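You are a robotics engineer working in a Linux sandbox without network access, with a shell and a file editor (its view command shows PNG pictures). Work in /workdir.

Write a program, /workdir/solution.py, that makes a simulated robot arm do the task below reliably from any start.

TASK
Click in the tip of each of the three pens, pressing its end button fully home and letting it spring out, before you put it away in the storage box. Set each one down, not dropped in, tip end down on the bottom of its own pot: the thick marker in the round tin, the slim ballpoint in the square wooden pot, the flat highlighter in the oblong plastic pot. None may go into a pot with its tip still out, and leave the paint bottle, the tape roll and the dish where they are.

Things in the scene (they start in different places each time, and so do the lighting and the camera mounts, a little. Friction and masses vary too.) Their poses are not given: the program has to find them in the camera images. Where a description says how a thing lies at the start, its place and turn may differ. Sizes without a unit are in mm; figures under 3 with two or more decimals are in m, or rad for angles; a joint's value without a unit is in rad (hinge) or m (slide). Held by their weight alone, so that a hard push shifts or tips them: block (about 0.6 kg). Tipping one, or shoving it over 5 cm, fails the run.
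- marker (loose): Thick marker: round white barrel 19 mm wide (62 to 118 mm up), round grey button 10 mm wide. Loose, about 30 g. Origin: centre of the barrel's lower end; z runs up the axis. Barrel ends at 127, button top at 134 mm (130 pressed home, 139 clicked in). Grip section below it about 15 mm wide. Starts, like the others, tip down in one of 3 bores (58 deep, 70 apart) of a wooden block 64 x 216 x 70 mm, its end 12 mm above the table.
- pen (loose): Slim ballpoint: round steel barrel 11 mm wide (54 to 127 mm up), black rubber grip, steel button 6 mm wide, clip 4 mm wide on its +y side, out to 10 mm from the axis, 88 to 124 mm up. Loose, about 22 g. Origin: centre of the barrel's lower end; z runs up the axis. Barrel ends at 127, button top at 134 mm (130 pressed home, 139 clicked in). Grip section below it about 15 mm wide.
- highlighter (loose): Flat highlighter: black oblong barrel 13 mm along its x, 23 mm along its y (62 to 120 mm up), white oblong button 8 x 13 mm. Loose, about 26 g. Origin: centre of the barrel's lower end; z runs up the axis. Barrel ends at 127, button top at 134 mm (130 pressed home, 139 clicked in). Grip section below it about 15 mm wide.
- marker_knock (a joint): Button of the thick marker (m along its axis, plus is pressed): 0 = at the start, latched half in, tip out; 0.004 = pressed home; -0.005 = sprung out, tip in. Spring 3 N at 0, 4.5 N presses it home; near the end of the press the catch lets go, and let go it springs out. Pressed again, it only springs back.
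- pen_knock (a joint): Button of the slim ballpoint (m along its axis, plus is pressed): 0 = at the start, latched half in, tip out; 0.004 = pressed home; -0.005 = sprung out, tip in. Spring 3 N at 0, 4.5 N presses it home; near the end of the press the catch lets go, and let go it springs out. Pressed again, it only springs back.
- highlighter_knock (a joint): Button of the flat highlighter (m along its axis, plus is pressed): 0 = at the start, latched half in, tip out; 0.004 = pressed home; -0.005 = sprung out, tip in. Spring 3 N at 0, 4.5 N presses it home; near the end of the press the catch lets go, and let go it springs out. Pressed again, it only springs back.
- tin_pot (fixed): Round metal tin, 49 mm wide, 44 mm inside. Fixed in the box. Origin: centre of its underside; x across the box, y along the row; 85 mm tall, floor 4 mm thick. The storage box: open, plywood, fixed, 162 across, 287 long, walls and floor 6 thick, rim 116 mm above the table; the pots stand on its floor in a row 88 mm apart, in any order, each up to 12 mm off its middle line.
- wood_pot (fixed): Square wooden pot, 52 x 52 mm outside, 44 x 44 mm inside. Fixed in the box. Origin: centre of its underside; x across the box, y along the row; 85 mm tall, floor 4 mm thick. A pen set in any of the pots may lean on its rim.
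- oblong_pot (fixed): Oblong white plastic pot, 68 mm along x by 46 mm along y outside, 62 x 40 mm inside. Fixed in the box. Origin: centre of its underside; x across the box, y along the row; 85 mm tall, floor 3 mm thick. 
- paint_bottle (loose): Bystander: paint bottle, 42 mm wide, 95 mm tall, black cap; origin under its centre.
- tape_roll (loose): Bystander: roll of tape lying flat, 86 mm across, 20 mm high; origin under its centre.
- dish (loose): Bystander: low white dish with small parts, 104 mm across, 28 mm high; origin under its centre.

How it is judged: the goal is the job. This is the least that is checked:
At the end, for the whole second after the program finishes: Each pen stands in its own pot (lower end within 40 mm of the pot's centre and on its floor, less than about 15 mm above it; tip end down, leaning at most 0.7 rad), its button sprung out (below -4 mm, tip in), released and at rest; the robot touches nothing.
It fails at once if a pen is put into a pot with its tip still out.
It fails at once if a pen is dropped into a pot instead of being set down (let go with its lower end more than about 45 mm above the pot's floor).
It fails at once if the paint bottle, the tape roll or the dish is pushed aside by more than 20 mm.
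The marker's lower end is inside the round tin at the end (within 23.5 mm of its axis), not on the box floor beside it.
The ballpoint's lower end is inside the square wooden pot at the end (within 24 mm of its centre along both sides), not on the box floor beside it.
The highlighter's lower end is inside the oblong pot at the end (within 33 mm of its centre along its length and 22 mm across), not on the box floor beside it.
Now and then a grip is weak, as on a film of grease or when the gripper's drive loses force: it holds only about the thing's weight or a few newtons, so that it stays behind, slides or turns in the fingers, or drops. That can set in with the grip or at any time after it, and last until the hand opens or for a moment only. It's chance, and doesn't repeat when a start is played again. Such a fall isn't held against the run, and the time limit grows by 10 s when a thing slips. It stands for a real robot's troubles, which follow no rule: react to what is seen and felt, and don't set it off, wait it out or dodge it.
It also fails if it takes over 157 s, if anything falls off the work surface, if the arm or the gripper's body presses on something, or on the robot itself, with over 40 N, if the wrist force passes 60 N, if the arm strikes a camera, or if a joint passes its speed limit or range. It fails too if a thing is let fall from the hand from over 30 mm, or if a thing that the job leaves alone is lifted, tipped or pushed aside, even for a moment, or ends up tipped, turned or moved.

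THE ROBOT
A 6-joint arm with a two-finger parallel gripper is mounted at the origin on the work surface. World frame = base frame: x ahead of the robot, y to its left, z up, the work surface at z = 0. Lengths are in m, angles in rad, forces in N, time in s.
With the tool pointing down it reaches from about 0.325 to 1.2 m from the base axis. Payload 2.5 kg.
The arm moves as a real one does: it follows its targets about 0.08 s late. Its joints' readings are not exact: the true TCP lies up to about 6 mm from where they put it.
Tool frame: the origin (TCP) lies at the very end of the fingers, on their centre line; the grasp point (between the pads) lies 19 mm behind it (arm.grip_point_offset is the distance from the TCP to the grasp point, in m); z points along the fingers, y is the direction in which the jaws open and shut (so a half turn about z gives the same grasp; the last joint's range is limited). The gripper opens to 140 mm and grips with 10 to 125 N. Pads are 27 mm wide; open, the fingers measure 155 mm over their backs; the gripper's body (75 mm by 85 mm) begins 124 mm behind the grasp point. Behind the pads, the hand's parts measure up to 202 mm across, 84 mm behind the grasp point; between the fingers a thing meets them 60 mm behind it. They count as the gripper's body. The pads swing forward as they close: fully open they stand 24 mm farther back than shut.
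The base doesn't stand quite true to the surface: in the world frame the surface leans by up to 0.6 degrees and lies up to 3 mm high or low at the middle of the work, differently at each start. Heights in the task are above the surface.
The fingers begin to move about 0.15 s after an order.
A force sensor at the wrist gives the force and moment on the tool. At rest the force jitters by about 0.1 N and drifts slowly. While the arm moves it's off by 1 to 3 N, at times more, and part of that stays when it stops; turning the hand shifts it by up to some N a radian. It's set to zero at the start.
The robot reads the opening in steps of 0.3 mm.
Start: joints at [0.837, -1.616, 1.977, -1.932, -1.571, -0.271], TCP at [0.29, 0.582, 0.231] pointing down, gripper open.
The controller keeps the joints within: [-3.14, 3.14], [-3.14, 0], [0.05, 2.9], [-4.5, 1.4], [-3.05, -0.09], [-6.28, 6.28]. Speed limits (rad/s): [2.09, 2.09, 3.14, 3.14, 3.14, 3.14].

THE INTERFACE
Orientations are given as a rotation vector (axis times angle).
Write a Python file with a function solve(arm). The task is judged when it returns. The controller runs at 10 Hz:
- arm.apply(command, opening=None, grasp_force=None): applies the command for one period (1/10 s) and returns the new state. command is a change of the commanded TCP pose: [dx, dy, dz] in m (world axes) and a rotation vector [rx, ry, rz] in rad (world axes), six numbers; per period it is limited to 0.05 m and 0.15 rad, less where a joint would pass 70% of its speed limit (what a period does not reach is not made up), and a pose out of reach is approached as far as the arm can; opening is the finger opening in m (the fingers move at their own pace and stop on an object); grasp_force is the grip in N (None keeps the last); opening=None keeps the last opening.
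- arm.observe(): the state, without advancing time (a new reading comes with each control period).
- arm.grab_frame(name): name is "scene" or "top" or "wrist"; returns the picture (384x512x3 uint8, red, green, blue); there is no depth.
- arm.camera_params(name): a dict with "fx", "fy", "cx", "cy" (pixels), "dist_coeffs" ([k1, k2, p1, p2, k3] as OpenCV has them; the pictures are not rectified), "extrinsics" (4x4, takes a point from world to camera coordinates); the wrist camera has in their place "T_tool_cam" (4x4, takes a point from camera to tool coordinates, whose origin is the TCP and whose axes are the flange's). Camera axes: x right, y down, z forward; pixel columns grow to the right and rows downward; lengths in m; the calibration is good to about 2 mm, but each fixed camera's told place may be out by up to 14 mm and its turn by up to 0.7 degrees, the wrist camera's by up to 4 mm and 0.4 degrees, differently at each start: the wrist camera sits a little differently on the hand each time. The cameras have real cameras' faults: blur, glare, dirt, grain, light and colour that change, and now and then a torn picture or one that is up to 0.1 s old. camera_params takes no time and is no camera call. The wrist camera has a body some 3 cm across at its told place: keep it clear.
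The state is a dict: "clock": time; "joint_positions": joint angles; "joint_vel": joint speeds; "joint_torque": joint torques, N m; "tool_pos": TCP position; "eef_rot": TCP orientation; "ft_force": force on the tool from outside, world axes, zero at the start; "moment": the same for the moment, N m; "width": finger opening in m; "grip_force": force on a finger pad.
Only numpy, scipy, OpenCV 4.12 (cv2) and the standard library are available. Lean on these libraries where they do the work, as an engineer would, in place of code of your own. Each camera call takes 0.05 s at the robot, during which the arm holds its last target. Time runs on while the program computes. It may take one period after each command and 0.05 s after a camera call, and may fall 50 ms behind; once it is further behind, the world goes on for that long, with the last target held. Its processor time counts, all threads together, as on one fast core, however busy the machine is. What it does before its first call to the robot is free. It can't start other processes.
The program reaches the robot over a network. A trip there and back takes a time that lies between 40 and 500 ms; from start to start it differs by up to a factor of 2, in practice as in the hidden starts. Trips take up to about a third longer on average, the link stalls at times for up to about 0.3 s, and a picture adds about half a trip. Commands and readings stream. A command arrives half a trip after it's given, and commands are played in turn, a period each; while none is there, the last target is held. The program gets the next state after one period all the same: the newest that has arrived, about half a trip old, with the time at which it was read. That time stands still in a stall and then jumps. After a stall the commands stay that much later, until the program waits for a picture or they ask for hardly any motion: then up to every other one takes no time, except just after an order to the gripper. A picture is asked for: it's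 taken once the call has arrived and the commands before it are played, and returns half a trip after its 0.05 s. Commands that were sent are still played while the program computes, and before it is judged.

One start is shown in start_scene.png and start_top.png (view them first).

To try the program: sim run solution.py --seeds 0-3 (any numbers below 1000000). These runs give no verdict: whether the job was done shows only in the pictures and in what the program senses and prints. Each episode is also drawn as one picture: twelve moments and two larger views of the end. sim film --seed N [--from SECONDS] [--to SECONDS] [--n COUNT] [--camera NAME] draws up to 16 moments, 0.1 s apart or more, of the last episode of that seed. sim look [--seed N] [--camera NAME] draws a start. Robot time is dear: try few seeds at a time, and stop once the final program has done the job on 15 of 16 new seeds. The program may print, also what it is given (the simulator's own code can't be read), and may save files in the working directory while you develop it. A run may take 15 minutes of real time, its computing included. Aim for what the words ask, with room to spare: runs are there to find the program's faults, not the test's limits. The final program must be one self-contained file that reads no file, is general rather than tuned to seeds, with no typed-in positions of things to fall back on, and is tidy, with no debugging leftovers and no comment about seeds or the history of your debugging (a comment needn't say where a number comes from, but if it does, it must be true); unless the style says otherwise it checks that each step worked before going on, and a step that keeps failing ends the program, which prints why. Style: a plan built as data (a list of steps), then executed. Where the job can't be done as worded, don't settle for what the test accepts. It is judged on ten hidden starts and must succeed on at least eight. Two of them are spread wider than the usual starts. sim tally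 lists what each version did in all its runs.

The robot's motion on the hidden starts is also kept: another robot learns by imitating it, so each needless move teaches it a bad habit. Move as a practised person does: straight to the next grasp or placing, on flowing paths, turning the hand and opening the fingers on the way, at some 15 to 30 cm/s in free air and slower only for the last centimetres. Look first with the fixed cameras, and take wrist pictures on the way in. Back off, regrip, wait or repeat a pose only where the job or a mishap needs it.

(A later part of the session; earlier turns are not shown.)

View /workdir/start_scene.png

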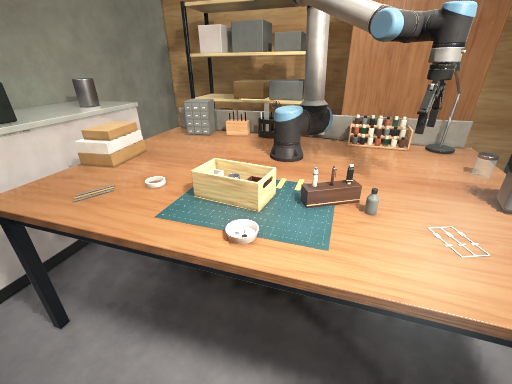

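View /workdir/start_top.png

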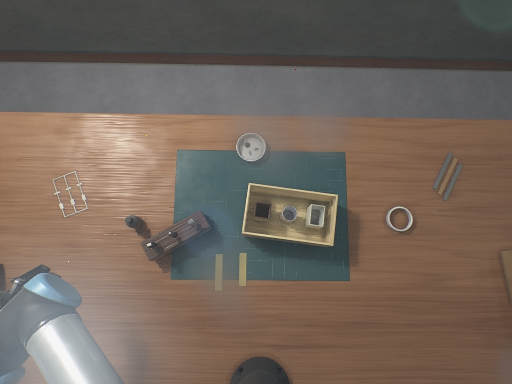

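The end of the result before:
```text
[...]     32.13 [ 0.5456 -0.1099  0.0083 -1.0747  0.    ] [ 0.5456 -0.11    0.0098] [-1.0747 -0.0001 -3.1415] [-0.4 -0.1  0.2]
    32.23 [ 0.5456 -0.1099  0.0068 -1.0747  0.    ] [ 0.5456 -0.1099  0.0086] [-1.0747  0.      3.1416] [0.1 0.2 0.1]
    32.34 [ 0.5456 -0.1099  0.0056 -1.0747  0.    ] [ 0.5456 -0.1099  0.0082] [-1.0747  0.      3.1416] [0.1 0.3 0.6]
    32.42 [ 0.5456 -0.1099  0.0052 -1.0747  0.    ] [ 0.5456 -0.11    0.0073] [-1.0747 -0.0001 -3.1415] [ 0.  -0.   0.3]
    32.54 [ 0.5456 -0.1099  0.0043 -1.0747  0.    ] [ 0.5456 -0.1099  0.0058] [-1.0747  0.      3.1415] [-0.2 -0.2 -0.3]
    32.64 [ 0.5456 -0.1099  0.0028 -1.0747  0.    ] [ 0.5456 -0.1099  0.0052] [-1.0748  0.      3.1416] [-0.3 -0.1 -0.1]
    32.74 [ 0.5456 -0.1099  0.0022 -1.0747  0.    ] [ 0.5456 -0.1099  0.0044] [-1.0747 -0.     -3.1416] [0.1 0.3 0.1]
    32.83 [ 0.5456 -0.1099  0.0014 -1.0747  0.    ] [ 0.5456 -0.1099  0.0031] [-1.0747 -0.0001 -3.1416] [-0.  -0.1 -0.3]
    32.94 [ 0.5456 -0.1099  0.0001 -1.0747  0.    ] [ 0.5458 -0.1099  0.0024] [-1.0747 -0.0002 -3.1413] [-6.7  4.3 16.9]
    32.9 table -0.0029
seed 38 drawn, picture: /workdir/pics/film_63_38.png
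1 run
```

```bash
cd /workdir && cat -n solution.py | sed -n 1,520p
```

```bash
cd /workdir && cat -n solution.py | sed -n 520,1100p; cat rec.py inj.py
```

```text
     1	"""Click in three pens that stand in a block and set each one down in its own pot.
     2	
     3	The top camera finds the block and the box, the wrist camera measures them on the way in,
     4	and all heights that matter are felt. The plan is a list of steps; each step checks its own result.
     5	"""
     6	import itertools
     7	from collections import Counter
     8	from dataclasses import dataclass
     9	
    10	import cv2
    11	import numpy as np
    12	from scipy.optimize import minimize
    13	from scipy.spatial.transform import Rotation
    14	
    15	cv2.setNumThreads(1)
    16	
    17	# ---------------------------------------------------------------- the things (m)
    18	# A pose is (x, y, z, yaw). The block's and the box's z is that of the table under them.
    19	# A size is (diameter,) or (along x, along y).
    20	
    21	UP = np.array([0.0, 0.0, 1.0])
    22	BLOCK_WIDTH, BLOCK_LENGTH, BLOCK_HEIGHT = 0.064, 0.216, 0.070
    23	BORE_PITCH, BORE_FLOOR = 0.070, 0.012
    24	BOX_WIDTH, BOX_LENGTH, BOX_HEIGHT, BOX_WALL = 0.162, 0.287, 0.116, 0.006
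    25	POT_PITCH, POT_RIM, POT_FLOOR = 0.088, 0.091, 0.010
    26	BUTTON_TOP, BUTTON_OUT, BUTTON_STROKE = 0.134, 0.139, 0.004
    27	BARREL_END, GRIP_SECTION, CONE_LENGTH, CONE_END = 0.127, 0.015, 0.016, 0.005
    28	PAD_WIDTH, PAD_THICKNESS, PAD_GIVE = 0.027, 0.0075, 0.0007
    29	
    30	
    31	@dataclass(frozen=True)
    32	class Kind:
    33	    name: str
    34	    barrel: tuple
    35	    waist: float     # where the barrel begins, above the grip section
    36	    shoulder: float  # where it starts to narrow
    37	    button: tuple
    38	    tone: int        # +1 if the barrel is lighter than the grip section, -1 if darker
    39	    pot: str
    40	
    41	
    42	MARKER = Kind("marker", (0.019,), 0.062, 0.118, (0.010,), +1, "round tin")
    43	BALLPOINT = Kind("ballpoint", (0.011,), 0.054, 0.127, (0.006,), +1, "wooden pot")
    44	HIGHLIGHTER = Kind("highlighter", (0.013, 0.023), 0.062, 0.120, (0.008, 0.013), -1, "oblong pot")
    45	KINDS = (MARKER, BALLPOINT, HIGHLIGHTER)
    46	POTS = {  # outside and inside sizes
    47	    "round tin": ((0.049,), (0.044,)),
    48	    "wooden pot": ((0.052, 0.052), (0.044, 0.044)),
    49	    "oblong pot": ((0.068, 0.046), (0.062, 0.040)),
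    50	}
    51	
    52	
    53	class StepFailed(Exception):
    54	    """A step's check did not pass."""
    55	
    56	
    57	class PenLost(StepFailed):
    58	    """The pen is no longer between the fingers."""
    59	
    60	
    61	# ---------------------------------------------------------------- geometry
    62	
    63	def heading(yaw):
    64	    return np.array([np.cos(yaw), np.sin(yaw), 0.0])
    65	
    66	
    67	def wrap(angle, period=2 * np.pi):
    68	    return (angle + period / 2) % period - period / 2
    69	
    70	
    71	def apart(a, b):
    72	    """Distance as seen from above."""
    73	    return np.linalg.norm(a[:2] - b[:2])
    74	
    75	
    76	def placed(points, poses):
    77	    """Body points in the world, for each pose: shape (poses, points, 3)."""
    78	    poses = np.atleast_2d(poses)
    79	    c, s = np.cos(poses[:, 3:]), np.sin(poses[:, 3:])
    80	    x, y, z = np.reshape(points, (-1, 3)).T
    81	    return np.stack([c * x - s * y + poses[:, :1], s * x + c * y + poses[:, 1:2], z + poses[:, 2:3]], -1)
    82	
    83	
    84	def child(pose, offset):
    85	    """The pose that lies at `offset` in the frame of `pose`."""
    86	    return np.append(placed(offset, pose)[0, 0], pose[3])
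    87	
    88	
    89	def local(points, pose):
    90	    return (points - pose[:3]) @ Rotation.from_rotvec(pose[3] * UP).as_matrix()
    91	
    92	
    93	def inside(points, pose, size, margin):
    94	    """Which points lie within `margin` of an upright cuboid that stands at `pose`."""
    95	    x, y, z = np.moveaxis(local(points, pose), -1, 0)
    96	    return (np.abs(x) < size[0] / 2 + margin) & (np.abs(y) < size[1] / 2 + margin) & (z < size[2] + margin)
    97	
    98	
    99	def polyline(corners, step):
   100	    """An outline: segments of about `step`, shape (segments, 2, 3)."""
   101	    runs = [np.linspace(a, b, max(1, round(np.linalg.norm(np.subtract(b, a)) / step)) + 1)
   102	            for a, b in zip(corners[:-1], corners[1:])]
   103	    return np.concatenate([np.stack([run[:-1], run[1:]], 1) for run in runs])
   104	
   105	
   106	def ring(size, z, step):
   107	    """Outline of a level circle or rectangle."""
   108	    if len(size) == 1:
   109	        turns = np.linspace(0, 2 * np.pi, round(np.pi * size[0] / step) + 1)
   110	        return polyline([heading(a) * size[0] / 2 + z * UP for a in turns], np.inf)
   111	    signs = ((1, 1), (-1, 1), (-1, -1), (1, -1), (1, 1))
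   112	    return polyline([(sx * size[0] / 2, sy * size[1] / 2, z) for sx, sy in signs], step)
   113	
   114	
   115	def pot_outline(name, step):
   116	    return np.concatenate([ring(size, POT_RIM, step) for size in POTS[name]])
   117	
   118	
   119	def standing_outline(kind, eye, button_top):
   120	    """The button's top and the barrel's two flanks as seen from `eye` (in the pen's frame)."""
   121	    section = ring(kind.barrel, 0.0, 0.001)[:, 0]
   122	    flank = section[np.argmax(section @ np.cross(UP, eye))]
   123	    flanks = [polyline([side * flank + 0.070 * UP, side * flank + kind.shoulder * UP], 0.006) for side in (1, -1)]
   124	    return np.concatenate([ring(kind.button, button_top, 0.001), *flanks])
   125	
   126	
   127	def lying_outline(kind, face):
   128	    """A pen seen from above, its lower end at the origin, its button along +y; `face` indexes its sizes."""
   129	    barrel, button = kind.barrel[face] / 2, kind.button[face] / 2
   130	    profile = [(CONE_END / 2, 0.0), (GRIP_SECTION / 2, CONE_LENGTH), (GRIP_SECTION / 2, kind.waist), (0.0, kind.waist),
   131	               None, (barrel, kind.waist), (barrel, kind.shoulder),
   132	               None, (button, BARREL_END), (button, BUTTON_OUT), (0.0, BUTTON_OUT)]
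   133	    return np.concatenate([polyline([(side * a[0], a[1], 0), (side * b[0], b[1], 0)], 0.003 if a[0] == b[0] else 0.0015)
   134	                           for a, b in zip(profile, profile[1:]) if a and b for side in (1, -1)])
   135	
   136	
   137	# ---------------------------------------------------------------- pictures
   138	
   139	def sample(image, pixels):
   140	    pixels = np.asarray(pixels, np.float32)
   141	    return cv2.remap(image, pixels if pixels.ndim == 3 else pixels[None], None, cv2.INTER_LINEAR)
   142	
   143	
   144	class View:
   145	    """A picture, the camera that took it, and the fitting of outlines to its edges."""
   146	
   147	    def __init__(self, picture, params, camera_to_world):
   148	        self.params, self.camera_to_world = params, camera_to_world
   149	        rgb = cv2.GaussianBlur(picture.astype(np.float32), (0, 0), 0.8)
   150	        self.rgb = rgb / max(np.percentile(rgb[::4, ::4], 90), 1.0)
   151	        opponent = np.array([[0.33, 0.33, 0.33], [0.8, -0.8, 0.0], [0.4, 0.4, -0.8]])
   152	        self.colour = cv2.transform(np.sqrt(self.rgb + 0.02), opponent)  # light, red, yellow
   153	        gx, gy = (cv2.Sobel(self.colour, cv2.CV_32F, *order, scale=1 / 8) for order in ((1, 0), (0, 1)))
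   154	        xx, yy, xy = (cv2.transform(product, np.ones((1, 3))) for product in (gx * gx, gy * gy, gx * gy))
   155	        # Edge direction as a doubled angle, so that an edge counts whichever side is the lighter.
   156	        self.edges = np.dstack([xx - yy, 2 * xy]) / ((xx + yy + 1e-4) ** 0.75)[..., None]
   157	        self.soft_edges = cv2.GaussianBlur(self.edges, (0, 0), 1.5)
   158	
   159	    @property
   160	    def eye(self):
   161	        return self.camera_to_world[:3, 3]
   162	
   163	    def project(self, points):
   164	        p = self.params
   165	        seen = (points - self.eye) @ self.camera_to_world[:3, :3]
   166	        xy = seen[..., :2] / seen[..., 2:]
   167	        r2 = xy[..., :1] ** 2 + xy[..., 1:] ** 2
   168	        k1, k2, _, _, k3 = p["dist_coeffs"]
   169	        return xy * (1 + r2 * (k1 + r2 * (k2 + r2 * k3))) * (p["fx"], p["fy"]) + (p["cx"], p["cy"])
   170	
   171	    def lightness(self, points, pose):
   172	        return np.median(sample(self.colour, self.project(placed(points, pose)))[..., 0])
   173	
   174	    def support(self, outline, poses, edges):
   175	        """How well the picture's edges follow the outline, for each pose."""
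   176	        pixels = self.project(placed(outline, poses))
   177	        a, b = pixels[:, ::2], pixels[:, 1::2]
   178	        found = sample(edges, (a + b) / 2)
   179	        tx, ty = np.moveaxis(b - a, -1, 0)
   180	        along = found[..., 0] * (ty * ty - tx * tx) - found[..., 1] * 2 * tx * ty
   181	        return (along / (tx * tx + ty * ty + 1e-9)).mean(1)
   182	
   183	    def fit(self, outline, guess, steps, counts, starts=1):
   184	        """Search `counts` steps either way, then polish. Returns (pose, support); a zero step fixes a coordinate."""
   185	        axes = [np.arange(-count, count + 1) * step for step, count in zip(steps, counts)]
   186	        grid = guess + np.stack(np.meshgrid(*axes), -1).reshape(-1, 4)
   187	        basis = np.diag(steps)[np.nonzero(steps)]
   188	        simplex = np.vstack([np.zeros(len(basis)), 0.5 * np.eye(len(basis))])
   189	
   190	        def polish(start):
   191	            best = minimize(lambda u: -self.support(outline, start + u @ basis, self.edges)[0], simplex[0],
   192	                            method="Nelder-Mead", options=dict(initial_simplex=simplex, xatol=0.03, fatol=1e-3))
   193	            return start + best.x @ basis, -best.fun
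   194	
   195	        ranking = np.argsort(-self.support(outline, grid, self.soft_edges))
   196	        return best_of(map(polish, grid[ranking[:starts]]))
   197	
   198	
   199	def best_of(scored):
   200	    return max(scored, key=lambda entry: entry[-1])
   201	
   202	
   203	def assign(fits):
   204	    """Give each key its own slot; fits[key][slot] is (pose, score). Returns the poses and the lead over the runner-up."""
   205	    ranked = sorted(((sum(fits[key][slot][1] for key, slot in zip(fits, slots)), slots)
   206	                     for slots in itertools.permutations(range(len(fits)))), reverse=True)
   207	    return {key: fits[key][slot][0] for key, slot in zip(fits, ranked[0][1])}, ranked[0][0] - ranked[1][0]
   208	
   209	
   210	class Grid:
   211	    """A square of the table as a map, rows along x and columns along y, in which shapes are sought at every turn."""
   212	    HALF = 135
   213	
   214	    def __init__(self, centre, cell):
   215	        self.centre, self.cell = centre, cell
   216	        x, y = cell * np.mgrid[-self.HALF:self.HALF + 1, -self.HALF:self.HALF + 1]
   217	        self.points = centre + np.dstack([x, y, np.zeros_like(x)])
   218	
   219	    def cells(self, length):
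   220	        return round(length / self.cell)
   221	
   222	    def at(self, image, x, y):
   223	        """The map's values at the offset (x, y) from each cell."""
   224	        return np.roll(image, (-self.cells(x), -self.cells(y)), (0, 1))
   225	
   226	    def mean(self, image, x, y):
   227	        """The map's mean over a rectangle x by y around each cell."""
   228	        return cv2.blur(image, (self.cells(y) | 1, self.cells(x) | 1))
   229	
   230	    def edge(self, colour, x, y):
   231	        """Colour contrast between the offsets (x, y) and (-x, -y), flattened so that no one edge dominates."""
   232	        return np.sqrt(np.sqrt(cv2.transform((self.at(colour, x, y) - self.at(colour, -x, -y)) ** 2, np.ones((1, 3)))))
   233	
   234	    def ridge(self, light, x, y):
   235	        return np.sqrt(np.maximum(2 * light - self.at(light, 2 * x, 2 * y) - self.at(light, -2 * x, -2 * y), 0))
   236	
   237	    def rectangle(self, image, width, length, contrast):
   238	        """Score of a rectangle centred on each cell: all four sides have to show contrast."""
   239	        long_side = contrast(self.mean(image, 0, length - 3 * self.cell), self.cell, 0)
   240	        short_side = contrast(self.mean(image, width - 3 * self.cell, 0), 0, self.cell)
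   241	        return all_of([self.at(long_side, sign * width / 2, 0) for sign in (1, -1)]
   242	                      + [self.at(short_side, 0, sign * length / 2) for sign in (1, -1)])
   243	
   244	    def scan(self, maps, rate, sweep):
   245	        """Turn the maps through `sweep` degrees; for each turn, the pose that `rate` likes best and its score."""
   246	        found = []
   247	        for degrees in range(-sweep // 2, sweep // 2, 3):
   248	            turn = cv2.getRotationMatrix2D((self.HALF, self.HALF), degrees, 1)
   249	            turned = [cv2.warpAffine(m, turn, m.shape[:2], flags=cv2.INTER_LINEAR | cv2.WARP_INVERSE_MAP,
   250	                                     borderMode=cv2.BORDER_REPLICATE) for m in maps]
   251	            _, score, _, cell = cv2.minMaxLoc(rate(*turned))
   252	            y, x = (turn @ (*cell, 1) - self.HALF) * self.cell
   253	            found.append((np.append(self.centre + (x, y, 0), np.radians(degrees)), score))
   254	        return found
   255	
   256	
   257	def all_of(scores):
   258	    return sum(scores) / len(scores) + np.minimum.reduce(scores)
   259	
   260	
   261	# ---------------------------------------------------------------- the top camera's survey
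   262	
   263	WORK_AREA = Grid(np.array([0.62, 0.0, 0.0]), 0.004)
   264	BOX_SIZE, BLOCK_SIZE = (BOX_WIDTH, BOX_LENGTH, BOX_HEIGHT), (BLOCK_WIDTH, BLOCK_LENGTH, BLOCK_HEIGHT)
   265	
   266	
   267	def find_box(view):
   268	    """The box is a thin, light, yellowish rectangle at the height of its rim."""
   269	    grid = WORK_AREA
   270	    colour = sample(view.colour, view.project(grid.points + BOX_HEIGHT * UP))
   271	    box, score = best_of(grid.scan(
   272	        [colour[..., 0] + 0.5 * colour[..., 2]],
   273	        lambda light: grid.rectangle(light, BOX_WIDTH - BOX_WALL, BOX_LENGTH - BOX_WALL, grid.ridge), 180))
   274	    if score < 0.35:
   275	        raise StepFailed("the box is not seen")
   276	    return box
   277	
   278	
   279	def find_block(view, box):
   280	    """The block is a rectangle of greyer wood than the table, with three spots above it."""
   281	    grid = WORK_AREA
   282	
   283	    def rate(colour, wood, spots):
   284	        return (grid.rectangle(colour, BLOCK_WIDTH, BLOCK_LENGTH, grid.edge)
   285	                * grid.mean(wood, BLOCK_WIDTH - grid.cell, BLOCK_LENGTH - grid.cell)
   286	                * np.cbrt(spots * grid.at(spots, 0, BORE_PITCH) * grid.at(spots, 0, -BORE_PITCH)))
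   287	
   288	    free = ~inside(grid.points, box, BOX_SIZE, 0.008) & (np.linalg.norm(grid.points, axis=2) > 0.3)
   289	    face = view.project(grid.points + BLOCK_HEIGHT * UP)
   290	    rgb = sample(view.rgb, face)
   291	    reddish = rgb[..., 0] - rgb[..., 1]
   292	    r, g, b = np.moveaxis(rgb / np.median(rgb[reddish >= np.median(reddish)], 0), -1, 0)
   293	    wood = free & (r > 0.66 * g) & (b > 0.95 * r) & (r + g + b < 3.6)
   294	    corners = np.maximum(cv2.cornerMinEigenVal(view.colour[..., 0], 3), 0) ** 0.25
   295	    spots = cv2.dilate(sample(corners, view.project(grid.points + BUTTON_TOP * UP)), np.ones((3, 3))) * free
   296	    block, score = best_of(grid.scan([sample(view.colour, face), wood.astype(np.float32), spots], rate, 180))
   297	    if score < 0.05:
   298	        raise StepFailed("the block is not seen")
   299	    return block
   300	
   301	
   302	def find_pots(view, box):
   303	    """Each pot's place in the box's frame: told by the shape of the rim, the wooden one also by being dark."""
   304	    slots = [child(box, (0, k * POT_PITCH, 0)) for k in (-1, 0, 1)]
   305	    light = np.array([view.lightness(ring((0.03,), POT_RIM, 0.003), slot) for slot in slots])
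   306	    fits = {name: [view.fit(pot_outline(name, 0.004), slot, (0.002, 0.002, 0, 0), (8, 3, 0, 0)) for slot in slots]
   307	            for name in POTS}
   308	    fits["wooden pot"] = [(pose, score - extra) for (pose, score), extra in zip(fits["wooden pot"], light - light.mean())]
   309	    pots, lead = assign(fits)
   310	    if lead < 0.04:
   311	        raise StepFailed("the pots cannot be told apart")
   312	    places = {name: local(pose[:3], box) for name, pose in pots.items()}
   313	    return {name: np.array([x, round(y / POT_PITCH) * POT_PITCH, 0.0]) for name, (x, y, _) in places.items()}
   314	
   315	
   316	def find_clutter(view):
   317	    """Points of the table near which something stands out from its surroundings."""
   318	    light = sample(view.colour, view.project(WORK_AREA.points))[..., 0]
   319	    light = np.clip(light * 200, 0, 255).astype(np.uint8)
   320	    contrast = cv2.absdiff(cv2.medianBlur(light, 3), cv2.medianBlur(light, 31))
   321	    return WORK_AREA.points[contrast > 0.6 * np.percentile(contrast, 99)]
   322	
   323	
   324	# ---------------------------------------------------------------- the wrist camera's measurements
   325	
   326	TIP_EDGE = 0.013   # from the TCP to the fingertips' edge that faces the camera
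   327	FINGER_ROW = 205   # the fingers show below this row of the picture
   328	
   329	
   330	def fingertip_offset(view, tool):
   331	    """Where the shut fingertips show, less where the camera's told place puts them; zero if they are not made out."""
   332	    corners = [(TIP_EDGE, side * PAD_THICKNESS, z) for side, z in ((1, 0.025), (1, 0), (-1, 0), (-1, 0.025))]
   333	    outline = np.concatenate([polyline(corners[:2], 0.002), polyline(corners[1:3], 0.0006), polyline(corners[2:], 0.002)])
   334	    seen, score = view.fit(outline, tool, (0.001, 0.001, 0, 0), (6, 6, 0, 0), starts=3)
   335	    log("tip", local(seen[:3], tool), score)
   336	    return seen[:3] - tool[:3] if score > 0.07 else np.zeros(3)
   337	
   338	
   339	def measure_block(view, guess):
   340	    block, score = view.fit(ring(BLOCK_SIZE[:2], BLOCK_HEIGHT, 0.008), guess,
   341	                            (0.004, 0.004, 0.004, 0.025), (10, 10, 0, 5), starts=3)
   342	    log("block", block, block - guess, score)
   343	    if score < 0.07 or abs(block[2]) > 0.02:
   344	        raise StepFailed("the block is not seen from the wrist")
   345	    return block
   346	
   347	
   348	def fit_standing(view, kind, seat, button_top):
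   349	    turn, count = (0.12, 5) if len(kind.button) == 2 else (0, 0)
   350	    return view.fit(standing_outline(kind, local(view.eye, seat), button_top), seat,
   351	                    (0.001, 0.001, 0, turn), (1, 1, 0, count))
   352	
   353	
   354	def find_standing(view, kind, seat):
   355	    """The pose of a clicked pen in its bore, or None: its outline has to show, and its button lighter than the block."""
   356	    pose, score = fit_standing(view, kind, seat, BUTTON_OUT)
   357	    button = view.lightness(ring((0.003,), BUTTON_OUT, 0.001), pose)
   358	    wood = view.lightness(ring((0.05,), BLOCK_HEIGHT - BORE_FLOOR, 0.004), seat)
   359	    log("standing", kind.name, score, button - wood)
   360	    return pose if score > 0.07 and button > wood + 0.04 and apart(pose, seat) < 0.004 else None
   361	
   362	
   363	def measure_pens(view, block):
   364	    """Each pen's pose in the block: told by its outline, the marker also by its white shoulder."""
   365	    seats = [child(block, (0, k * BORE_PITCH, BORE_FLOOR)) for k in (-1, 0, 1)]
   366	    fits = {kind: [fit_standing(view, kind, seat, BUTTON_TOP) for seat in seats] for kind in KINDS}
   367	    if np.mean([max(fits[kind][k][1] for kind in KINDS) for k in range(3)]) < 0.07:
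   368	        raise StepFailed("the pens are not seen in the block")
   369	    light = np.array([view.lightness(ring((0.016,), MARKER.shoulder, 0.002), seat) for seat in seats])
   370	    fits[MARKER] = [(pose, score + extra) for (pose, score), extra in zip(fits[MARKER], light - light.mean())]
   371	    log("pens", assign(fits)[1])
   372	    return assign(fits)[0]
   373	
   374	
   375	def align_block(view, block):
   376	    """Correct the block's sideways place from a picture taken along its row."""
   377	    sides = np.concatenate([polyline([(x, -0.1, BLOCK_HEIGHT), (x, 0.1, BLOCK_HEIGHT)], 0.004)
   378	                            for x in (-BLOCK_WIDTH / 2, BLOCK_WIDTH / 2)])
   379	    rows = view.project(placed(sides[:, 0], block))[0, :, 1]
   380	    fitted, score = view.fit(sides[(rows > 0) & (rows < FINGER_ROW)], block, (0.001, 0.001, 0, 0), (4, 4, 0, 0), starts=2)
   381	    shift = local(fitted[:3], block)[0]
   382	    log("align", shift, score)
   383	    return child(block, (shift, 0, 0)) if score > 0.08 and abs(shift) < 0.005 else block
   384	
   385	
   386	def measure_box(view, box, pots, reach):
   387	    """Fit the box's rim and the pots' rims as one, within `reach` of the guess."""
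   388	    rims = [ring((BOX_WIDTH - inset, BOX_LENGTH - inset), BOX_HEIGHT, 0.016) for inset in (0, 2 * BOX_WALL)]
   389	    outline = np.concatenate(rims + [pot_outline(name, 0.008) + place for name, place in pots.items()])
   390	    rows = view.project(placed(outline[:, 0], box))[0, :, 1]
   391	    count = round(reach / 0.003)
   392	    fitted, score = view.fit(outline[(rows > -30) & (rows < FINGER_ROW + 60)], box,
   393	                             (0.003, 0.003, 0.004, 0.025), (count, count, 0, 2), starts=4)
   394	    log("box", fitted, fitted - box, score)
   395	    if score < 0.06 or abs(fitted[2] - box[2]) > 0.015:
   396	        raise StepFailed("the box is not seen from the wrist")
   397	    return fitted
   398	
   399	
   400	def measure_pot(view, name, guess):
   401	    pot, score = view.fit(pot_outline(name, 0.003), guess, (0.001, 0.001, 0, 0), (8, 8, 0, 0), starts=2)
   402	    log("pot", name, local(pot[:3], guess), score)
   403	    if score < 0.06:
   404	        raise StepFailed(f"the {name} is not seen from the wrist")
   405	    return pot
   406	
   407	
   408	def find_lying(view, kind, centre, solids):
   409	    """A pen lying on the table around `centre`: the pose of its lower end, or None."""
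   410	    grid = Grid(centre, 0.002)
   411	    pixels = view.project(grid.points)
   412	    table = np.ones(view.rgb.shape[:2], np.float32)
   413	    table[FINGER_ROW:] = 0
   414	    for pose, size in solids:
   415	        corners = np.concatenate([ring(size[:2], z, np.inf)[:, 0] for z in (0.0, size[2])])
   416	        cv2.fillConvexPoly(table, cv2.convexHull(view.project(placed(corners, pose))[0].astype(np.int32)), 0)
   417	    free = sample(table, pixels) * (np.linalg.norm(grid.points - centre, axis=2) < (grid.HALF - 2) * grid.cell)
   418	
   419	    def rate(colour, free):
   420	        """Centred on the waist: flanks on both sides of it, and the change of tone across it."""
   421	        flank = grid.edge(grid.mean(colour, 0, 0.036), grid.cell, 0)
   422	        flanks = [grid.at(flank, side * GRIP_SECTION / 2, -0.022) for side in (1, -1)]
   423	        flanks += [np.maximum.reduce([grid.at(flank, side * w / 2, 0.030) for w in kind.barrel]) for side in (1, -1)]
   424	        light = grid.mean(colour[..., 0], 0.006, 0.020)
   425	        tone = np.sqrt(np.maximum(kind.tone * (grid.at(light, 0, 0.022) - grid.at(light, 0, -0.012)), 0))
   426	        return all_of(flanks) * tone * cv2.erode(free, np.ones((grid.cells(0.008), grid.cells(0.100))))
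   427	
   428	    waists, ratings = zip(*grid.scan([sample(view.colour, pixels), free], rate, 360))
   429	    ends = np.array([child(waist, (0, -kind.waist, 0)) for waist in waists])
   430	    fits = []
   431	    for outline in (lying_outline(kind, face) for face in range(len(kind.barrel))):
   432	        ranking = np.argsort(-view.support(outline, ends, view.soft_edges) * ratings)
   433	        left = outline[:, :, 0].mean(1) > 0
   434	        for end in ends[ranking[:5]]:
   435	            pose, _ = view.fit(outline, end, (0.002, 0.002, 0, 0.025), (2, 4, 0, 2))
   436	            fits.append((pose, min(view.support(half, pose, view.edges)[0] for half in (outline[left], outline[~left]))))
   437	    pose, score = best_of(fits)
   438	    log("lying", kind.name, pose, score)
   439	    return pose if score > 0.10 else None
   440	
   441	
   442	# ---------------------------------------------------------------- the hand
   443	# A hand pose is (x, y, z, yaw, tilt): yaw is the heading of the camera's side of the hand,
   444	# and a positive tilt swings the fingertips away from that side.
   445	
   446	PERIOD = 0.1
   447	FAST, NEAR = 0.27, 0.13            # m/s
   448	TURN_RATE, TILT_RATE = 1.2, 0.6    # rad/s
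   449	OPENING, GRIP, SHUT_GRIP = 0.042, 10.0, 30.0
   450	FIRM_GRIP = 7.0                    # a pad force below this is a weak grip
   451	BUMP_FORCE, TOUCH_FORCE = 25.0, 3.5
   452	# The opened hand as cross-sections: (distance behind the TCP, size).
   453	HAND_SECTIONS = ((0.0, (0.027, 0.058)), (0.03, (0.027, 0.058)), (0.055, (0.03, 0.09)), (0.08, (0.038, 0.1)),
   454	                 (0.11, (0.038, 0.108)), (0.145, (0.076, 0.13)), (0.18, (0.076, 0.13)), (0.22, (0.09, 0.09)))
   455	WRIST_BEHIND_TCP, WRIST_MIN_RADIUS = 0.35, 0.37
   456	
   457	
   458	def orientation(pose):
   459	    return Rotation.from_euler("ZYX", (pose[3], pose[4], np.pi))
   460	
   461	
   462	def hand_pose(position, yaw, tilt=0.0):
   463	    return np.array([*position, yaw, tilt])
   464	
   465	
   466	def raised(pose, height):
   467	    return pose + (0, 0, height, 0, 0)
   468	
   469	
   470	def at_height(pose, z):
   471	    return raised(pose, z - pose[2])
   472	
   473	
   474	class Hand:
   475	    """Streams smooth paths to the arm, keeps track of the commanded pose, and minds what it holds."""
   476	
   477	    def __init__(self, arm):
   478	        self.arm, self.state = arm, arm.observe()
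   479	        yaw, tilt, _ = Rotation.from_rotvec(self.state["eef_rot"]).as_euler("ZYX")
   480	        self.pose = hand_pose(self.state["tool_pos"], yaw, tilt)
   481	        self.camera_to_tool = np.array(arm.camera_params("wrist")["T_tool_cam"])
   482	        self.order = (None, None)
   483	        self.held_width = None
   484	        self.slipped = False
   485	
   486	    @property
   487	    def height(self):
   488	        return self.state["tool_pos"][2]
   489	
   490	    @property
   491	    def push(self):
   492	        return self.state["ft_force"][2]
   493	
   494	    @property
   495	    def pad_force(self):
   496	        return self.state["grip_force"]
   497	
   498	    def nearest_yaw(self, yaw, period=2 * np.pi):
   499	        """The same heading by the shortest turn that keeps the last joint well within its range."""
   500	        turn = wrap(yaw - self.pose[3], period)
   501	        joint = self.state["joint_positions"][5] - turn
   502	        return self.pose[3] + turn + (np.sign(joint) * period if abs(joint) > 4.5 else 0.0)
   503	
   504	    def set_fingers(self, opening, grip=None):
   505	        """The order goes out with the next step."""
   506	        self.order, self.held_width = (opening, grip), None
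   507	
   508	    def step(self, pose):
   509	        turn = (orientation(pose) * orientation(self.pose).inv()).as_rotvec()
   510	        self.state = self.arm.apply(np.concatenate([pose[:3] - self.pose[:3], turn]), *self.order)
   511	        self.pose, self.order = np.array(pose), (None, None)
   512	        if self.held_width:
   513	            if self.state["width"] < 0.003:
   514	                self.held_width = None
   515	                raise PenLost("the pen slipped out of the fingers")
   516	            self.slipped |= self.pad_force < FIRM_GRIP or abs(self.state["width"] - self.held_width) > 0.0007
   517	
   518	    def hold(self, periods):
   519	        for _ in range(periods):
   520	            self.step(self.pose)
```

```text
   520	            self.step(self.pose)
   521	
   522	    def wait_for(self, condition, periods=20):
   523	        for _ in range(periods):
   524	            if condition():
   525	                return True
   526	            self.hold(1)
   527	        return condition()
   528	
   529	    def ease_off(self, lift=0.0):
   530	        """Bring the target back to where the hand was last seen to be."""
   531	        target = hand_pose(self.state["tool_pos"] + lift * UP, *self.pose[3:])
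   532	        for pose in np.linspace(self.pose, target, 2 + int(np.linalg.norm(target - self.pose) / 0.035))[1:]:
   533	            self.step(pose)
   534	
   535	    def path(self, legs, blend):
   536	        """Poses, one a period, along legs of (pose, speed); a running mean rounds corners, start and stop."""
   537	        poses = np.array([self.pose] + [pose for pose, _ in legs])
   538	        times = np.cumsum([0] + [max(np.linalg.norm(d[:3]) / speed, abs(d[3]) / TURN_RATE, abs(d[4]) / TILT_RATE, 1e-6)
   539	                                 for d, (_, speed) in zip(np.diff(poses, axis=0), legs)])
   540	        ticks = PERIOD * np.arange(1, np.ceil((times[-1] + blend) / PERIOD - 0.3))
   541	        window = np.append(ticks, np.inf)[:, None] - np.linspace(0, blend, 21)
   542	        return np.stack([np.interp(window, times, values).mean(1) for values in poses.T], 1)
   543	
   544	    def move(self, legs, blend=0.4, until=lambda: False):
   545	        limit = max(BUMP_FORCE, np.linalg.norm(self.state["ft_force"]) + 15.0)
   546	        for pose in self.path(legs, blend):
   547	            self.step(pose)
   548	            if until():
   549	                break
   550	            if np.linalg.norm(self.state["ft_force"]) > limit:
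   551	                self.ease_off(0.01)
   552	                self.hold(8)
   553	                raise StepFailed("the hand bumped into something")
   554	
   555	    def touch_down(self, free_push, lowest):
   556	        """Go down until something pushes back; False if nothing does above `lowest`. The readings come late,
   557	        so the target stays only a little ahead of them, which bounds the force. A tilted hand is the stiffer."""
   558	        lead = 0.0013 if self.pose[4] else 0.003
   559	        for _ in range(250):
   560	            if self.push - free_push > TOUCH_FORCE:
   561	                return True
   562	            if self.height < lowest + 0.0005:
   563	                break
   564	            target = max(self.height - lead, lowest - 0.001, self.pose[2] - 0.002)
   565	            self.step(at_height(self.pose, min(target, self.pose[2])))
   566	        return False
   567	
   568	    def grasp(self):
   569	        """Close on a pen; returns its width."""
   570	        self.set_fingers(0.0, GRIP)
   571	        self.hold(1)
   572	        self.wait_for(lambda: self.state["width"] < 0.027)
   573	        self.wait_for(lambda: self.pad_force > FIRM_GRIP or self.state["width"] < 0.003, 4)
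   574	        width = self.state["width"]
   575	        log("grasp", width, self.pad_force)
   576	        if not 0.008 < width < 0.027:
   577	            raise StepFailed(f"the fingers closed to {width * 1000:.0f} mm, not on a pen")
   578	        if self.pad_force < FIRM_GRIP:
   579	            raise StepFailed("the grip is weak")
   580	        self.held_width, self.slipped = width, False
   581	        return width
   582	
   583	    def release(self):
   584	        self.set_fingers(OPENING)
   585	        if not self.wait_for(lambda: self.state["width"] > 0.028):
   586	            raise StepFailed("the fingers did not open")
   587	
   588	    def look(self, camera):
   589	        params = self.arm.camera_params(camera)
   590	        if camera != "wrist":
   591	            return View(self.arm.grab_frame(camera), params, np.linalg.inv(params["extrinsics"]))
   592	        self.hold(2)
   593	        picture = self.arm.grab_frame(camera)
   594	        self.state = self.arm.observe()
   595	        tool = np.eye(4)
   596	        tool[:3, :3], tool[:3, 3] = orientation(self.pose).as_matrix(), self.pose[:3]
   597	        return View(picture, params, tool @ self.camera_to_tool)
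   598	
   599	
   600	# ---------------------------------------------------------------- the steps
   601	
   602	GRIP_HEIGHT = 0.095     # the TCP above the lower end of a pen taken from the block
   603	CARRY_HEIGHT = 0.175    # a carried pen's lower end above the table
   604	PASS_HEIGHT = 0.190     # the empty hand's TCP above the table
   605	SEARCH_HEIGHT = 0.290
   606	LONGEST_SLIDE = 0.044   # any farther and the pen has left the fingers
   607	FREE_TRAVEL = 0.0024    # the target can go this far below a button's top before its catch is met
   608	PRESS_SPEED = 0.010
   609	CATCH_SPEED = 0.0015    # the catch sticks and slips; forced through it, a button can jam
   610	SLANT = np.pi / 4       # a lying pen is taken at this tilt and set down at the opposite one
   611	
   612	
   613	@dataclass(eq=False)
   614	class Pen:
   615	    kind: Kind
   616	    seat: np.ndarray            # its place in the block's frame
   617	    turn: float                 # and its yaw there
   618	    lying: np.ndarray = None    # its pose on the table after a fall
   619	    in_hand: np.ndarray = None  # its lower end in the tool frame
   620	
   621	
   622	class Job:
   623	    """What is known of the scene, and the steps. A step may return further steps, which are done next."""
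   624	
   625	    def __init__(self, arm):
   626	        self.hand = Hand(arm)
   627	        self.top_view = self.block = self.box = self.forward = None
   628	        self.pens, self.pots = [], {}
   629	        self.height_felt = self.box_measured = False
   630	
   631	    def yaw_along(self, thing):
   632	        """The hand's yaw along the row of the block or the box, with the camera ahead on the way to the box."""
   633	        return self.forward + wrap(thing[3] + np.pi / 2 - self.forward, np.pi)
   634	
   635	    def pot_pose(self, pen):
   636	        return child(self.box, self.pots[pen.kind.pot])
   637	
   638	    # -------- looking
   639	
   640	    def survey(self):
   641	        self.top_view = self.hand.look("top")
   642	        self.box = find_box(self.top_view)
   643	        self.block = find_block(self.top_view, self.box)
   644	        self.pots = find_pots(self.top_view, self.box)
   645	        x, y = self.box[:2] - self.block[:2]
   646	        bearing = np.arctan2(y, x)
   647	        self.forward = wrap(bearing + wrap(self.box[3] + np.pi / 2 - bearing, np.pi))
   648	        log("survey", self.block, self.box, self.pots)
   649	
   650	    def inspect_block(self):
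   651	        """Stop on the way in where the whole block shows, slantwise, beyond the shut fingertips."""
   652	        hand = self.hand
   653	        along = self.yaw_along(self.block)
   654	        yaw = along + np.copysign(0.8, hand.pose[3] - along)
   655	        hand.set_fingers(0.0, SHUT_GRIP)
   656	        hand.move([(hand_pose(self.block[:3] - 0.035 * heading(yaw) + 0.225 * UP, yaw), FAST)], 0.5)
   657	        view = hand.look("wrist")
   658	        offset = fingertip_offset(view, hand.pose[:4])
   659	        view.camera_to_world[:3, 3] -= offset
   660	        hand.camera_to_tool[:3, 3] -= orientation(hand.pose).inv().apply(offset)
   661	
   662	        block = measure_block(view, self.block)
   663	        self.pens, offsets = [], []
   664	        for kind, pose in measure_pens(view, block).items():
   665	            place = local(pose[:3], block)
   666	            self.pens.append(Pen(kind, np.array([0, round(place[1] / BORE_PITCH) * BORE_PITCH, BORE_FLOOR]), pose[3] - block[3]))
   667	            offsets.append(place - self.pens[-1].seat)
   668	        block = child(block, np.median(offsets, 0))
   669	        self.box[:3] += block[:3] - self.block[:3]  # the top camera is off by much the same for both
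   670	        self.block = block
   671	
   672	    def inspect_pot(self, pen):
   673	        view = self.hand.look("wrist")
   674	        self.box = measure_box(view, self.box, self.pots, 0.006 if self.box_measured else 0.024)
   675	        self.pots[pen.kind.pot] = local(measure_pot(view, pen.kind.pot, self.pot_pose(pen))[:3], self.box)
   676	        self.box_measured = True
   677	
   678	    # -------- clicking
   679	
   680	    def click(self, pen):
   681	        """Press the button to its stop with the shut fingertips, and feel it follow them up beyond where it was."""
   682	        hand = self.hand
   683	        top = hand_pose(child(self.block, pen.seat)[:3] + BUTTON_TOP * UP, self.yaw_along(self.block))
   684	        legs = [(raised(top, 0.0008 if self.height_felt else 0.006), NEAR)]
   685	        if apart(hand.pose, top) > 0.01:
   686	            legs.insert(0, (raised(top, 0.020), FAST))
   687	            if hand.pose[2] < top[2] + 0.020:
   688	                legs.insert(0, (at_height(hand.pose, top[2] + 0.020), NEAR))
   689	        hand.move(legs, 0.3)
   690	
   691	        home = self.press_home(top[2])
   692	        error = home + BUTTON_STROKE - top[2]
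   693	        self.block[2] += error
   694	        self.box[2] += error
   695	        hand.move([(at_height(hand.pose, home + BUTTON_STROKE + 0.0025), 0.04)], 0.1)
   696	        if not self.height_felt:
   697	            hand.camera_to_tool[2, 3] -= error
   698	            self.block = align_block(hand.look("wrist"), self.block)
   699	            self.height_felt = True
   700	        hand.wait_for(lambda: hand.height > home + BUTTON_STROKE + 0.0012)
   701	        sprung = hand.wait_for(lambda: hand.pad_force > 0.3, 4)
   702	        log("click", pen.kind.name, error, hand.height - home, hand.pad_force)
   703	        if not sprung:
   704	            raise StepFailed("the button did not spring out")
   705	
   706	    def press_home(self, top):
   707	        """Press, creeping through the catch, until the force rises after a full stroke; returns the stop's height."""
   708	        hand = self.hand
   709	        clear = hand.pose[2]  # the lowest height known to be above the button
   710	        for _ in range(200):
   711	            force = 2 * hand.pad_force  # the two pads share the load, and unlike the wrist sensor they do not drift
   712	            if force < 0.3:
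   713	                clear = min(clear, hand.height)
   714	            elif force > 12.0 or (force > 8.0 and clear - hand.height > BUTTON_STROKE + 0.0006):
   715	                return hand.height + (force - 4.5) / 14000  # where it was before the contact yielded
   716	            if hand.height < top - 0.015:
   717	                break
   718	            briskly = max(clear - FREE_TRAVEL, hand.pose[2] - PRESS_SPEED * PERIOD)
   719	            hand.step(at_height(hand.pose, min(briskly, hand.pose[2] - CATCH_SPEED * PERIOD)))
   720	        hand.move([(at_height(hand.pose, top + 0.006), NEAR)])
   721	        hand.hold(8)
   722	        raise StepFailed("the button's stop was not felt")
   723	
   724	    # -------- putting away
   725	
   726	    def pick(self, pen):
   727	        hand = self.hand
   728	        yaw = hand.nearest_yaw(self.yaw_along(self.block) + pen.turn)
   729	        grasp = hand_pose(child(self.block, pen.seat)[:3] + GRIP_HEIGHT * UP, yaw)
   730	        if hand.state["width"] < 0.028:
   731	            hand.set_fingers(OPENING)
   732	        if apart(hand.pose, grasp) > 0.01:
   733	            height = self.block[2] + PASS_HEIGHT
   734	            legs = [(at_height(hand.pose, max(height, hand.pose[2])), FAST), (at_height(grasp, height), FAST)]
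   735	        elif hand.pose[2] > grasp[2] + 0.01:
   736	            hand.move([(at_height(grasp, max(hand.pose[2], grasp[2] + BUTTON_OUT - GRIP_HEIGHT + 0.004)), 0.06)], 0.2)
   737	            legs = []
   738	        else:
   739	            hand.release()
   740	            legs = []
   741	        hand.move(legs + [(grasp, 0.16)])
   742	        width = hand.grasp()
   743	        if (width > 0.0165) != (pen.kind is MARKER):
   744	            raise StepFailed(f"the pen is {width * 1000:.0f} mm thick, which does not fit the {pen.kind.name}")
   745	        if width < HIGHLIGHTER.barrel[0] + 0.0005:  # the fingers tell the two slimmer pens apart more surely than the camera
   746	            felt = min(KINDS, key=lambda kind: abs(kind.barrel[0] - PAD_GIVE - width))
   747	            other = next(p for p in self.pens if p.kind is felt)
   748	            other.kind, pen.kind = pen.kind, felt
   749	        pen.in_hand = GRIP_HEIGHT * UP
   750	
   751	    def holding_at(self, pen, end, yaw, tilt):
   752	        """The hand pose that puts the held pen's lower end at `end`."""
   753	        pose = hand_pose(end, yaw, tilt)
   754	        pose[:3] -= orientation(pose).apply(pen.in_hand)
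   755	        return pose
   756	
   757	    def carry(self, pen):
   758	        hand = self.hand
   759	        over = self.holding_at(pen, self.pot_pose(pen)[:3] + CARRY_HEIGHT * UP, hand.nearest_yaw(self.yaw_along(self.box)), 0.0)
   760	        hand.move([(at_height(hand.pose, min(hand.pose[2] + 0.02, over[2])), NEAR),
   761	                   (at_height(hand.pose, over[2]), FAST), (over, FAST)], 0.5)
   762	
   763	    def set_down(self, pen):
   764	        """Lower the pen until the pot's floor is felt, then let go. A pen that may have slid is lowered with more care."""
   765	        hand = self.hand
   766	        rest = self.holding_at(pen, self.pot_pose(pen)[:3] + POT_FLOOR * UP, *hand.pose[3:])
   767	        free_push = hand.push
   768	        legs = [(raised(rest, 0.140), FAST), (raised(rest, LONGEST_SLIDE), 0.2)]
   769	        if not hand.slipped:
   770	            legs.append((raised(rest, 0.004), 0.08))
   771	
   772	        def met_early():
   773	            return hand.push - free_push > 2 * TOUCH_FORCE
   774	
   775	        hand.move(legs, until=lambda: met_early() or (hand.slipped and hand.pose[2] < rest[2] + LONGEST_SLIDE))
   776	        if met_early():
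   777	            hand.ease_off(0.002)
   778	            hand.wait_for(lambda: not met_early())
   779	        touched = hand.touch_down(free_push, rest[2] - (0.006 if hand.slipped else 0.011))
   780	        gap = hand.height - rest[2]
   781	        log("set", pen.kind.name, gap, hand.push - free_push, hand.slipped)
   782	        # A weak grip lets the pen ride up in the fingers, so that the floor is not felt.
   783	        if gap > LONGEST_SLIDE + 0.005 or not (touched or hand.slipped):
   784	            hand.move([(raised(rest, CARRY_HEIGHT - POT_FLOOR), NEAR)])
   785	            if not hand.pose[4]:
   786	                self.inspect_pot(pen)
   787	            raise StepFailed("the pot's floor was not felt where it should be")
   788	        hand.set_fingers(OPENING)
   789	        hand.ease_off()
   790	        hand.release()
   791	
   792	    def withdraw(self):
   793	        hand = self.hand
   794	        hand.move([(at_height(hand.pose, max(hand.pose[2], self.box[2] + PASS_HEIGHT + 0.02)), 0.2)])
   795	        hand.hold(3)
   796	
   797	    def put_away(self, pen):
   798	        return [(self.pick, pen), (self.carry, pen), (self.inspect_pot, pen), (self.set_down, pen)]
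   799	
   800	    # -------- after a slip
   801	
   802	    def locate(self, pen, lost_at):
   803	        """Find a pen that left the fingers with its lower end at about `lost_at`; returns the steps that put it away."""
   804	        hand = self.hand
   805	        seat = child(self.block, pen.seat)
   806	        hand.set_fingers(OPENING)
   807	        if apart(lost_at, self.pot_pose(pen)) < 0.012:
   808	            print(f"the {pen.kind.name} slipped straight down into its pot")
   809	            return []
   810	        yaw = hand.nearest_yaw(self.yaw_along(self.block), np.pi)
   811	        for ahead in (-0.03, -0.17, 0.11):
   812	            station = hand_pose(lost_at + ahead * heading(yaw), yaw)
   813	            height = self.block[2] + SEARCH_HEIGHT
   814	            hand.move([(at_height(hand.pose, max(hand.pose[2], self.block[2] + PASS_HEIGHT)), FAST), (at_height(station, height), FAST)])
   815	            view = hand.look("wrist")
   816	            standing = find_standing(view, pen.kind, seat) if apart(lost_at, seat) < 0.05 else None
   817	            if standing is not None:
   818	                pen.turn = standing[3] - seat[3]
   819	                return self.put_away(pen)
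   820	            pen.lying = self.spot(view, pen)
   821	            if pen.lying is not None:
   822	                return self.fetch(pen)
   823	        if apart(lost_at, self.pot_pose(pen)) < 0.05:
   824	            print(f"the {pen.kind.name} fell close above its pot and is not on the table; it may not be in the pot")
   825	            return []
   826	        raise StepFailed("it is neither in its bore nor lying on the table")
   827	
   828	    def solids(self):
   829	        return [(self.box, BOX_SIZE), (self.block, BLOCK_SIZE)]
   830	
   831	    def spot(self, view, pen):
   832	        below = self.hand.pose[:3] + 0.06 * heading(self.hand.pose[3])
   833	        return find_lying(view, pen.kind, np.append(below[:2], self.block[2] + GRIP_SECTION / 2), self.solids())
   834	
   835	    def lying_grasp(self, lying, along, tilt):
   836	        """The hand pose at a lying pen, camera towards its tip, with the pads' lower corner on the table."""
   837	        x, y, _, yaw = child(lying, (0, along, 0))
   838	        height = self.block[2] + PAD_WIDTH / 2 * abs(np.sin(tilt))
   839	        return hand_pose((x, y, height), self.hand.nearest_yaw(yaw - np.pi / 2), tilt)
   840	
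   841	    def has_room(self, pose, margin):
   842	        """Whether the arm can take this pose without the hand meeting the box, the block or the pens in it."""
   843	        turn = orientation(pose)
   844	        shell = pose[:3] + turn.apply(np.concatenate([ring(size, -behind, 0.015)[:, 0] for behind, size in HAND_SECTIONS]))
   845	        row = (self.block, (0.024, 2 * BORE_PITCH + 0.024, BORE_FLOOR + BUTTON_OUT))
   846	        wrist = pose[:3] - turn.apply(WRIST_BEHIND_TCP * UP)
   847	        return (np.linalg.norm(wrist[:2]) > WRIST_MIN_RADIUS
   848	                and not any(inside(shell, *solid, margin).any() for solid in self.solids() + [row]))
   849	
   850	    def fetch(self, pen):
   851	        steps = [] if self.box_measured else [(self.visit_pot, pen), (self.inspect_pot, pen)]
   852	        return steps + [(self.reach_lying, pen)]
   853	
   854	    def visit_pot(self, pen):
   855	        over = self.pot_pose(pen)[:3] + (CARRY_HEIGHT + GRIP_HEIGHT) * UP
   856	        self.hand.move([(hand_pose(over, self.hand.nearest_yaw(self.yaw_along(self.box))), FAST)])
   857	
   858	    def reach_lying(self, pen):
   859	        """Measure a lying pen from close above, and choose between taking it at once and moving it clear first."""
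   860	        hand = self.hand
   861	        grasp = self.lying_grasp(pen.lying, 0.115, 0.0)
   862	        hand.move([(at_height(hand.pose, max(hand.pose[2], self.block[2] + PASS_HEIGHT)), FAST),
   863	                   (at_height(grasp, self.block[2] + PASS_HEIGHT + 0.02), FAST)])
   864	        lying = self.spot(hand.look("wrist"), pen)
   865	        if lying is None:
   866	            raise StepFailed("the fallen pen is not seen from close by")
   867	        pen.lying = lying
   868	        if self.has_room(self.lying_grasp(lying, 0.100, -SLANT), 0.006):
   869	            return [(self.pick_lying, pen), (self.carry_slanted, pen), (self.set_down, pen)]
   870	        return [(self.move_clear, pen), (self.reach_lying, pen)]
   871	
   872	    def grasp_on_table(self, grasp):
   873	        """Feel for the table with the opened fingers around the pen, and close just above it."""
   874	        hand = self.hand
   875	        hand.set_fingers(OPENING)
   876	        height = self.block[2] + PASS_HEIGHT
   877	        if apart(hand.pose, grasp) > 0.005 or hand.pose[2] > height:
   878	            hand.move([(at_height(hand.pose, max(hand.pose[2], height)), FAST), (at_height(grasp, height), FAST)])
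   879	        hand.move([(raised(grasp, 0.035), 0.2), (raised(grasp, 0.006), 0.06)])
   880	        hand.wait_for(lambda: abs(hand.height - hand.pose[2]) < 0.002)
   881	        if not hand.touch_down(hand.push, grasp[2] - 0.012):
   882	            raise StepFailed("the table was not felt")
   883	        log("table", hand.height - grasp[2])
   884	        table = hand.height - (grasp[2] - self.block[2])
   885	        hand.ease_off(0.003)
   886	        return hand.grasp(), table
   887	
   888	    def pick_lying(self, pen):
   889	        width, table = self.grasp_on_table(self.lying_grasp(pen.lying, 0.100, -SLANT))
   890	        thickness = pen.kind.barrel[0 if width > 0.0165 else -1]
   891	        end = np.append(pen.lying[:2], table + max(thickness, GRIP_SECTION) / 2)
   892	        pen.in_hand = orientation(self.hand.pose).inv().apply(end - self.hand.pose[:3])
   893	
   894	    def carry_slanted(self, pen):
   895	        """Turn the pen upright on the way to its pot, with the hand leaning away from the robot across the box."""
   896	        hand = self.hand
   897	        outwards = self.box[3] + (np.pi if heading(self.box[3]) @ self.box[:3] < 0 else 0.0)
   898	        over = self.holding_at(pen, self.pot_pose(pen)[:3] + CARRY_HEIGHT * UP, hand.nearest_yaw(outwards), SLANT)
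   899	        clear = max(hand.pose[2], over[2] - 0.06)
   900	        hand.move([(at_height(hand.pose, clear), 0.2), (over, FAST)], 0.5)
   901	        if not hand.wait_for(lambda: np.linalg.norm(hand.state["tool_pos"] - over[:3]) < 0.002):
   902	            hand.pose[:3] = hand.state["tool_pos"]
   903	            raise StepFailed("the hand did not arrive over the pot")
   904	
   905	    def move_clear(self, pen):
   906	        """Take a pen that lies too near something from straight above and lay it where it can be taken at a slant."""
   907	        hand = self.hand
   908	        options = [(along, self.lying_grasp(pen.lying, along, 0.0))
   909	                   for margin in (0.01, 0.0) for along in (0.08, 0.1, 0.115, 0.04, 0.025)
   910	                   if self.has_room(self.lying_grasp(pen.lying, along, 0.0), margin)]
   911	        if not options:
   912	            raise StepFailed("there is no room for the hand where the pen lies")
   913	        along, grasp = options[0]
   914	        target = self.clear_place(pen.lying)
   915	        _, table = self.grasp_on_table(grasp)
   916	        rest = at_height(self.lying_grasp(target, along, 0.0), table + 0.003)
   917	        height = self.block[2] + PASS_HEIGHT
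   918	        hand.move([(at_height(hand.pose, height), 0.2), (at_height(rest, height), FAST),
   919	                   (raised(rest, 0.03), 0.2), (raised(rest, 0.005), 0.06)])
   920	        hand.wait_for(lambda: abs(hand.height - hand.pose[2]) < 0.002)
   921	        hand.touch_down(hand.push, rest[2] - 0.006)
   922	        hand.set_fingers(OPENING)
   923	        hand.ease_off(0.001)
   924	        hand.release()
   925	        pen.lying = target
   926	
   927	    def clear_place(self, lying):
   928	        """The nearest lying pose with bare table around the pen and room for the slanted hand."""
   929	        clutter = find_clutter(self.top_view)
   930	        shifts = np.arange(-0.3, 0.31, 0.03)
   931	        moves = sorted(itertools.product(shifts, shifts, np.radians(np.arange(-180, 180, 30))),
   932	                       key=lambda m: np.hypot(m[0], m[1]) + 0.03 * abs(m[2]))
   933	        for x, y, turn in moves:
   934	            place = lying + (x, y, 0, turn)
   935	            patch = child(place, (0, BUTTON_OUT / 2, 0))
   936	            edge = placed(ring((0.06, BUTTON_OUT), 0.0, 0.02), patch)[0]
   937	            if (0.4 < np.linalg.norm(patch[:2]) < 0.75
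   938	                    and not any(inside(edge, *solid, 0.025).any() for solid in self.solids())
   939	                    and not inside(clutter, patch, (0.06, BUTTON_OUT + 0.04, 1.0), 0.025).any()
   940	                    and self.has_room(self.lying_grasp(place, 0.100, -SLANT), 0.025)):
   941	                return place
   942	        raise StepFailed("there is no clear place on the table")
   943	
   944	    # -------- the plan
   945	
   946	    def plan(self):
   947	        """Click along the row towards the box, then take the pens from that end, so none is carried over another."""
   948	        ahead = heading(self.yaw_along(self.block))
   949	        row = sorted(self.pens, key=lambda pen: child(self.block, pen.seat)[:3] @ ahead)
   950	        return ([(self.click, pen) for pen in row]
   951	                + [step for pen in reversed(row) for step in self.put_away(pen)]
   952	                + [(self.withdraw,)])
   953	
   954	
   955	ATTEMPTS = 4
   956	
   957	
   958	def execute(job, steps):
   959	    """Do the steps in turn. A failed step is tried again; a lost pen's steps give way to a search for it."""
   960	    steps, failures = list(steps), Counter()
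   961	    while steps:
   962	        action, *args = step = steps.pop(0)
   963	        try:
   964	            steps[:0] = action(*args) or []
   965	        except StepFailed as trouble:
   966	            label = " ".join([action.__name__] + [pen.kind.name for pen in args[:1]])
   967	            print(f"{label}: {trouble}")
   968	            failures[label] += 1
   969	            if failures[label] == ATTEMPTS:
   970	                print(f"giving up: {label} failed {ATTEMPTS} times")
   971	                return False
   972	            if isinstance(trouble, PenLost):
   973	                pen = args[0]
   974	                steps = [(job.locate, pen, job.hand.state["tool_pos"])] + [s for s in steps if s[1:2] != (pen,)]
   975	            else:
   976	                steps.insert(0, step)
   977	    return True
   978	
   979	
   980	def log(*a):
   981	    pass
   982	
   983	
   984	def solve(arm):
   985	    job = Job(arm)
   986	    if execute(job, [(job.survey,), (job.inspect_block,)]) and execute(job, job.plan()):
   987	        print("done")


import pickle, traceback
np.set_printoptions(precision=4,suppress=True,linewidth=200)
_solve=solve; _R=[None]
class Rec:
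    def __init__(s,arm): s.a=arm; s.log=[]; s.pics=[]; s.notes=[]; s.drop=None
    def __getattr__(s,n): return getattr(s.a,n)
    def apply(s,c,o=None,g=None):
        if s.drop is not None:
            s.drop-=1
            if s.drop==0: o=s.a.observe()['width']+.006; log('FORCED DROP')
            if s.drop==-2: o=0.; s.drop=None
        st=s.a.apply(c,o,g); s.log.append((np.array(c),o,st)); return st
    def grab_frame(s,n):
        im=s.a.grab_frame(n); s.pics.append((n,im,s.a.camera_params(n),s.a.observe())); return im
def log(*a):
    t=_R[0].a.observe()['clock']
    print('%.1f'%t,*[round(float(x),4) if isinstance(x,float) else x for x in a]); _R[0].notes.append((t,len(_R[0].pics)-1,a))
def solve(arm):
    r=_R[0]=Rec(arm)
    try: _solve(r)
    except Exception: print(traceback.format_exc()[-900:])
    key='%.5f'%arm.camera_params('top')['extrinsics'][0,3]; print('key',key)
    pickle.dump((r.log,r.pics,r.notes),open('d/run_%s.pkl'%key,'wb'))
_w=Job.withdraw
def withdraw(self):
    _w(self); a=self.hand.arm; A=a.grab_frame('wrist'); self.hand.hold(8); B=a.grab_frame('wrist'); a.grab_frame('scene')
    f=lambda I: cv2.GaussianBlur(I.astype(np.float32).mean(2)/I.mean(),(0,0),1.5)
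    log('END motion',float(np.abs(f(A)-f(B))[:230,180:350].max()))
Job.withdraw=withdraw
_carry=Job.carry; _n=[0]
def carry(self,pen):
    _n[0]+=1
    if _n[0] in WHICH: _R[0].drop=WHICH[_n[0]]
    return _carry(self,pen)
Job.carry=carry
```

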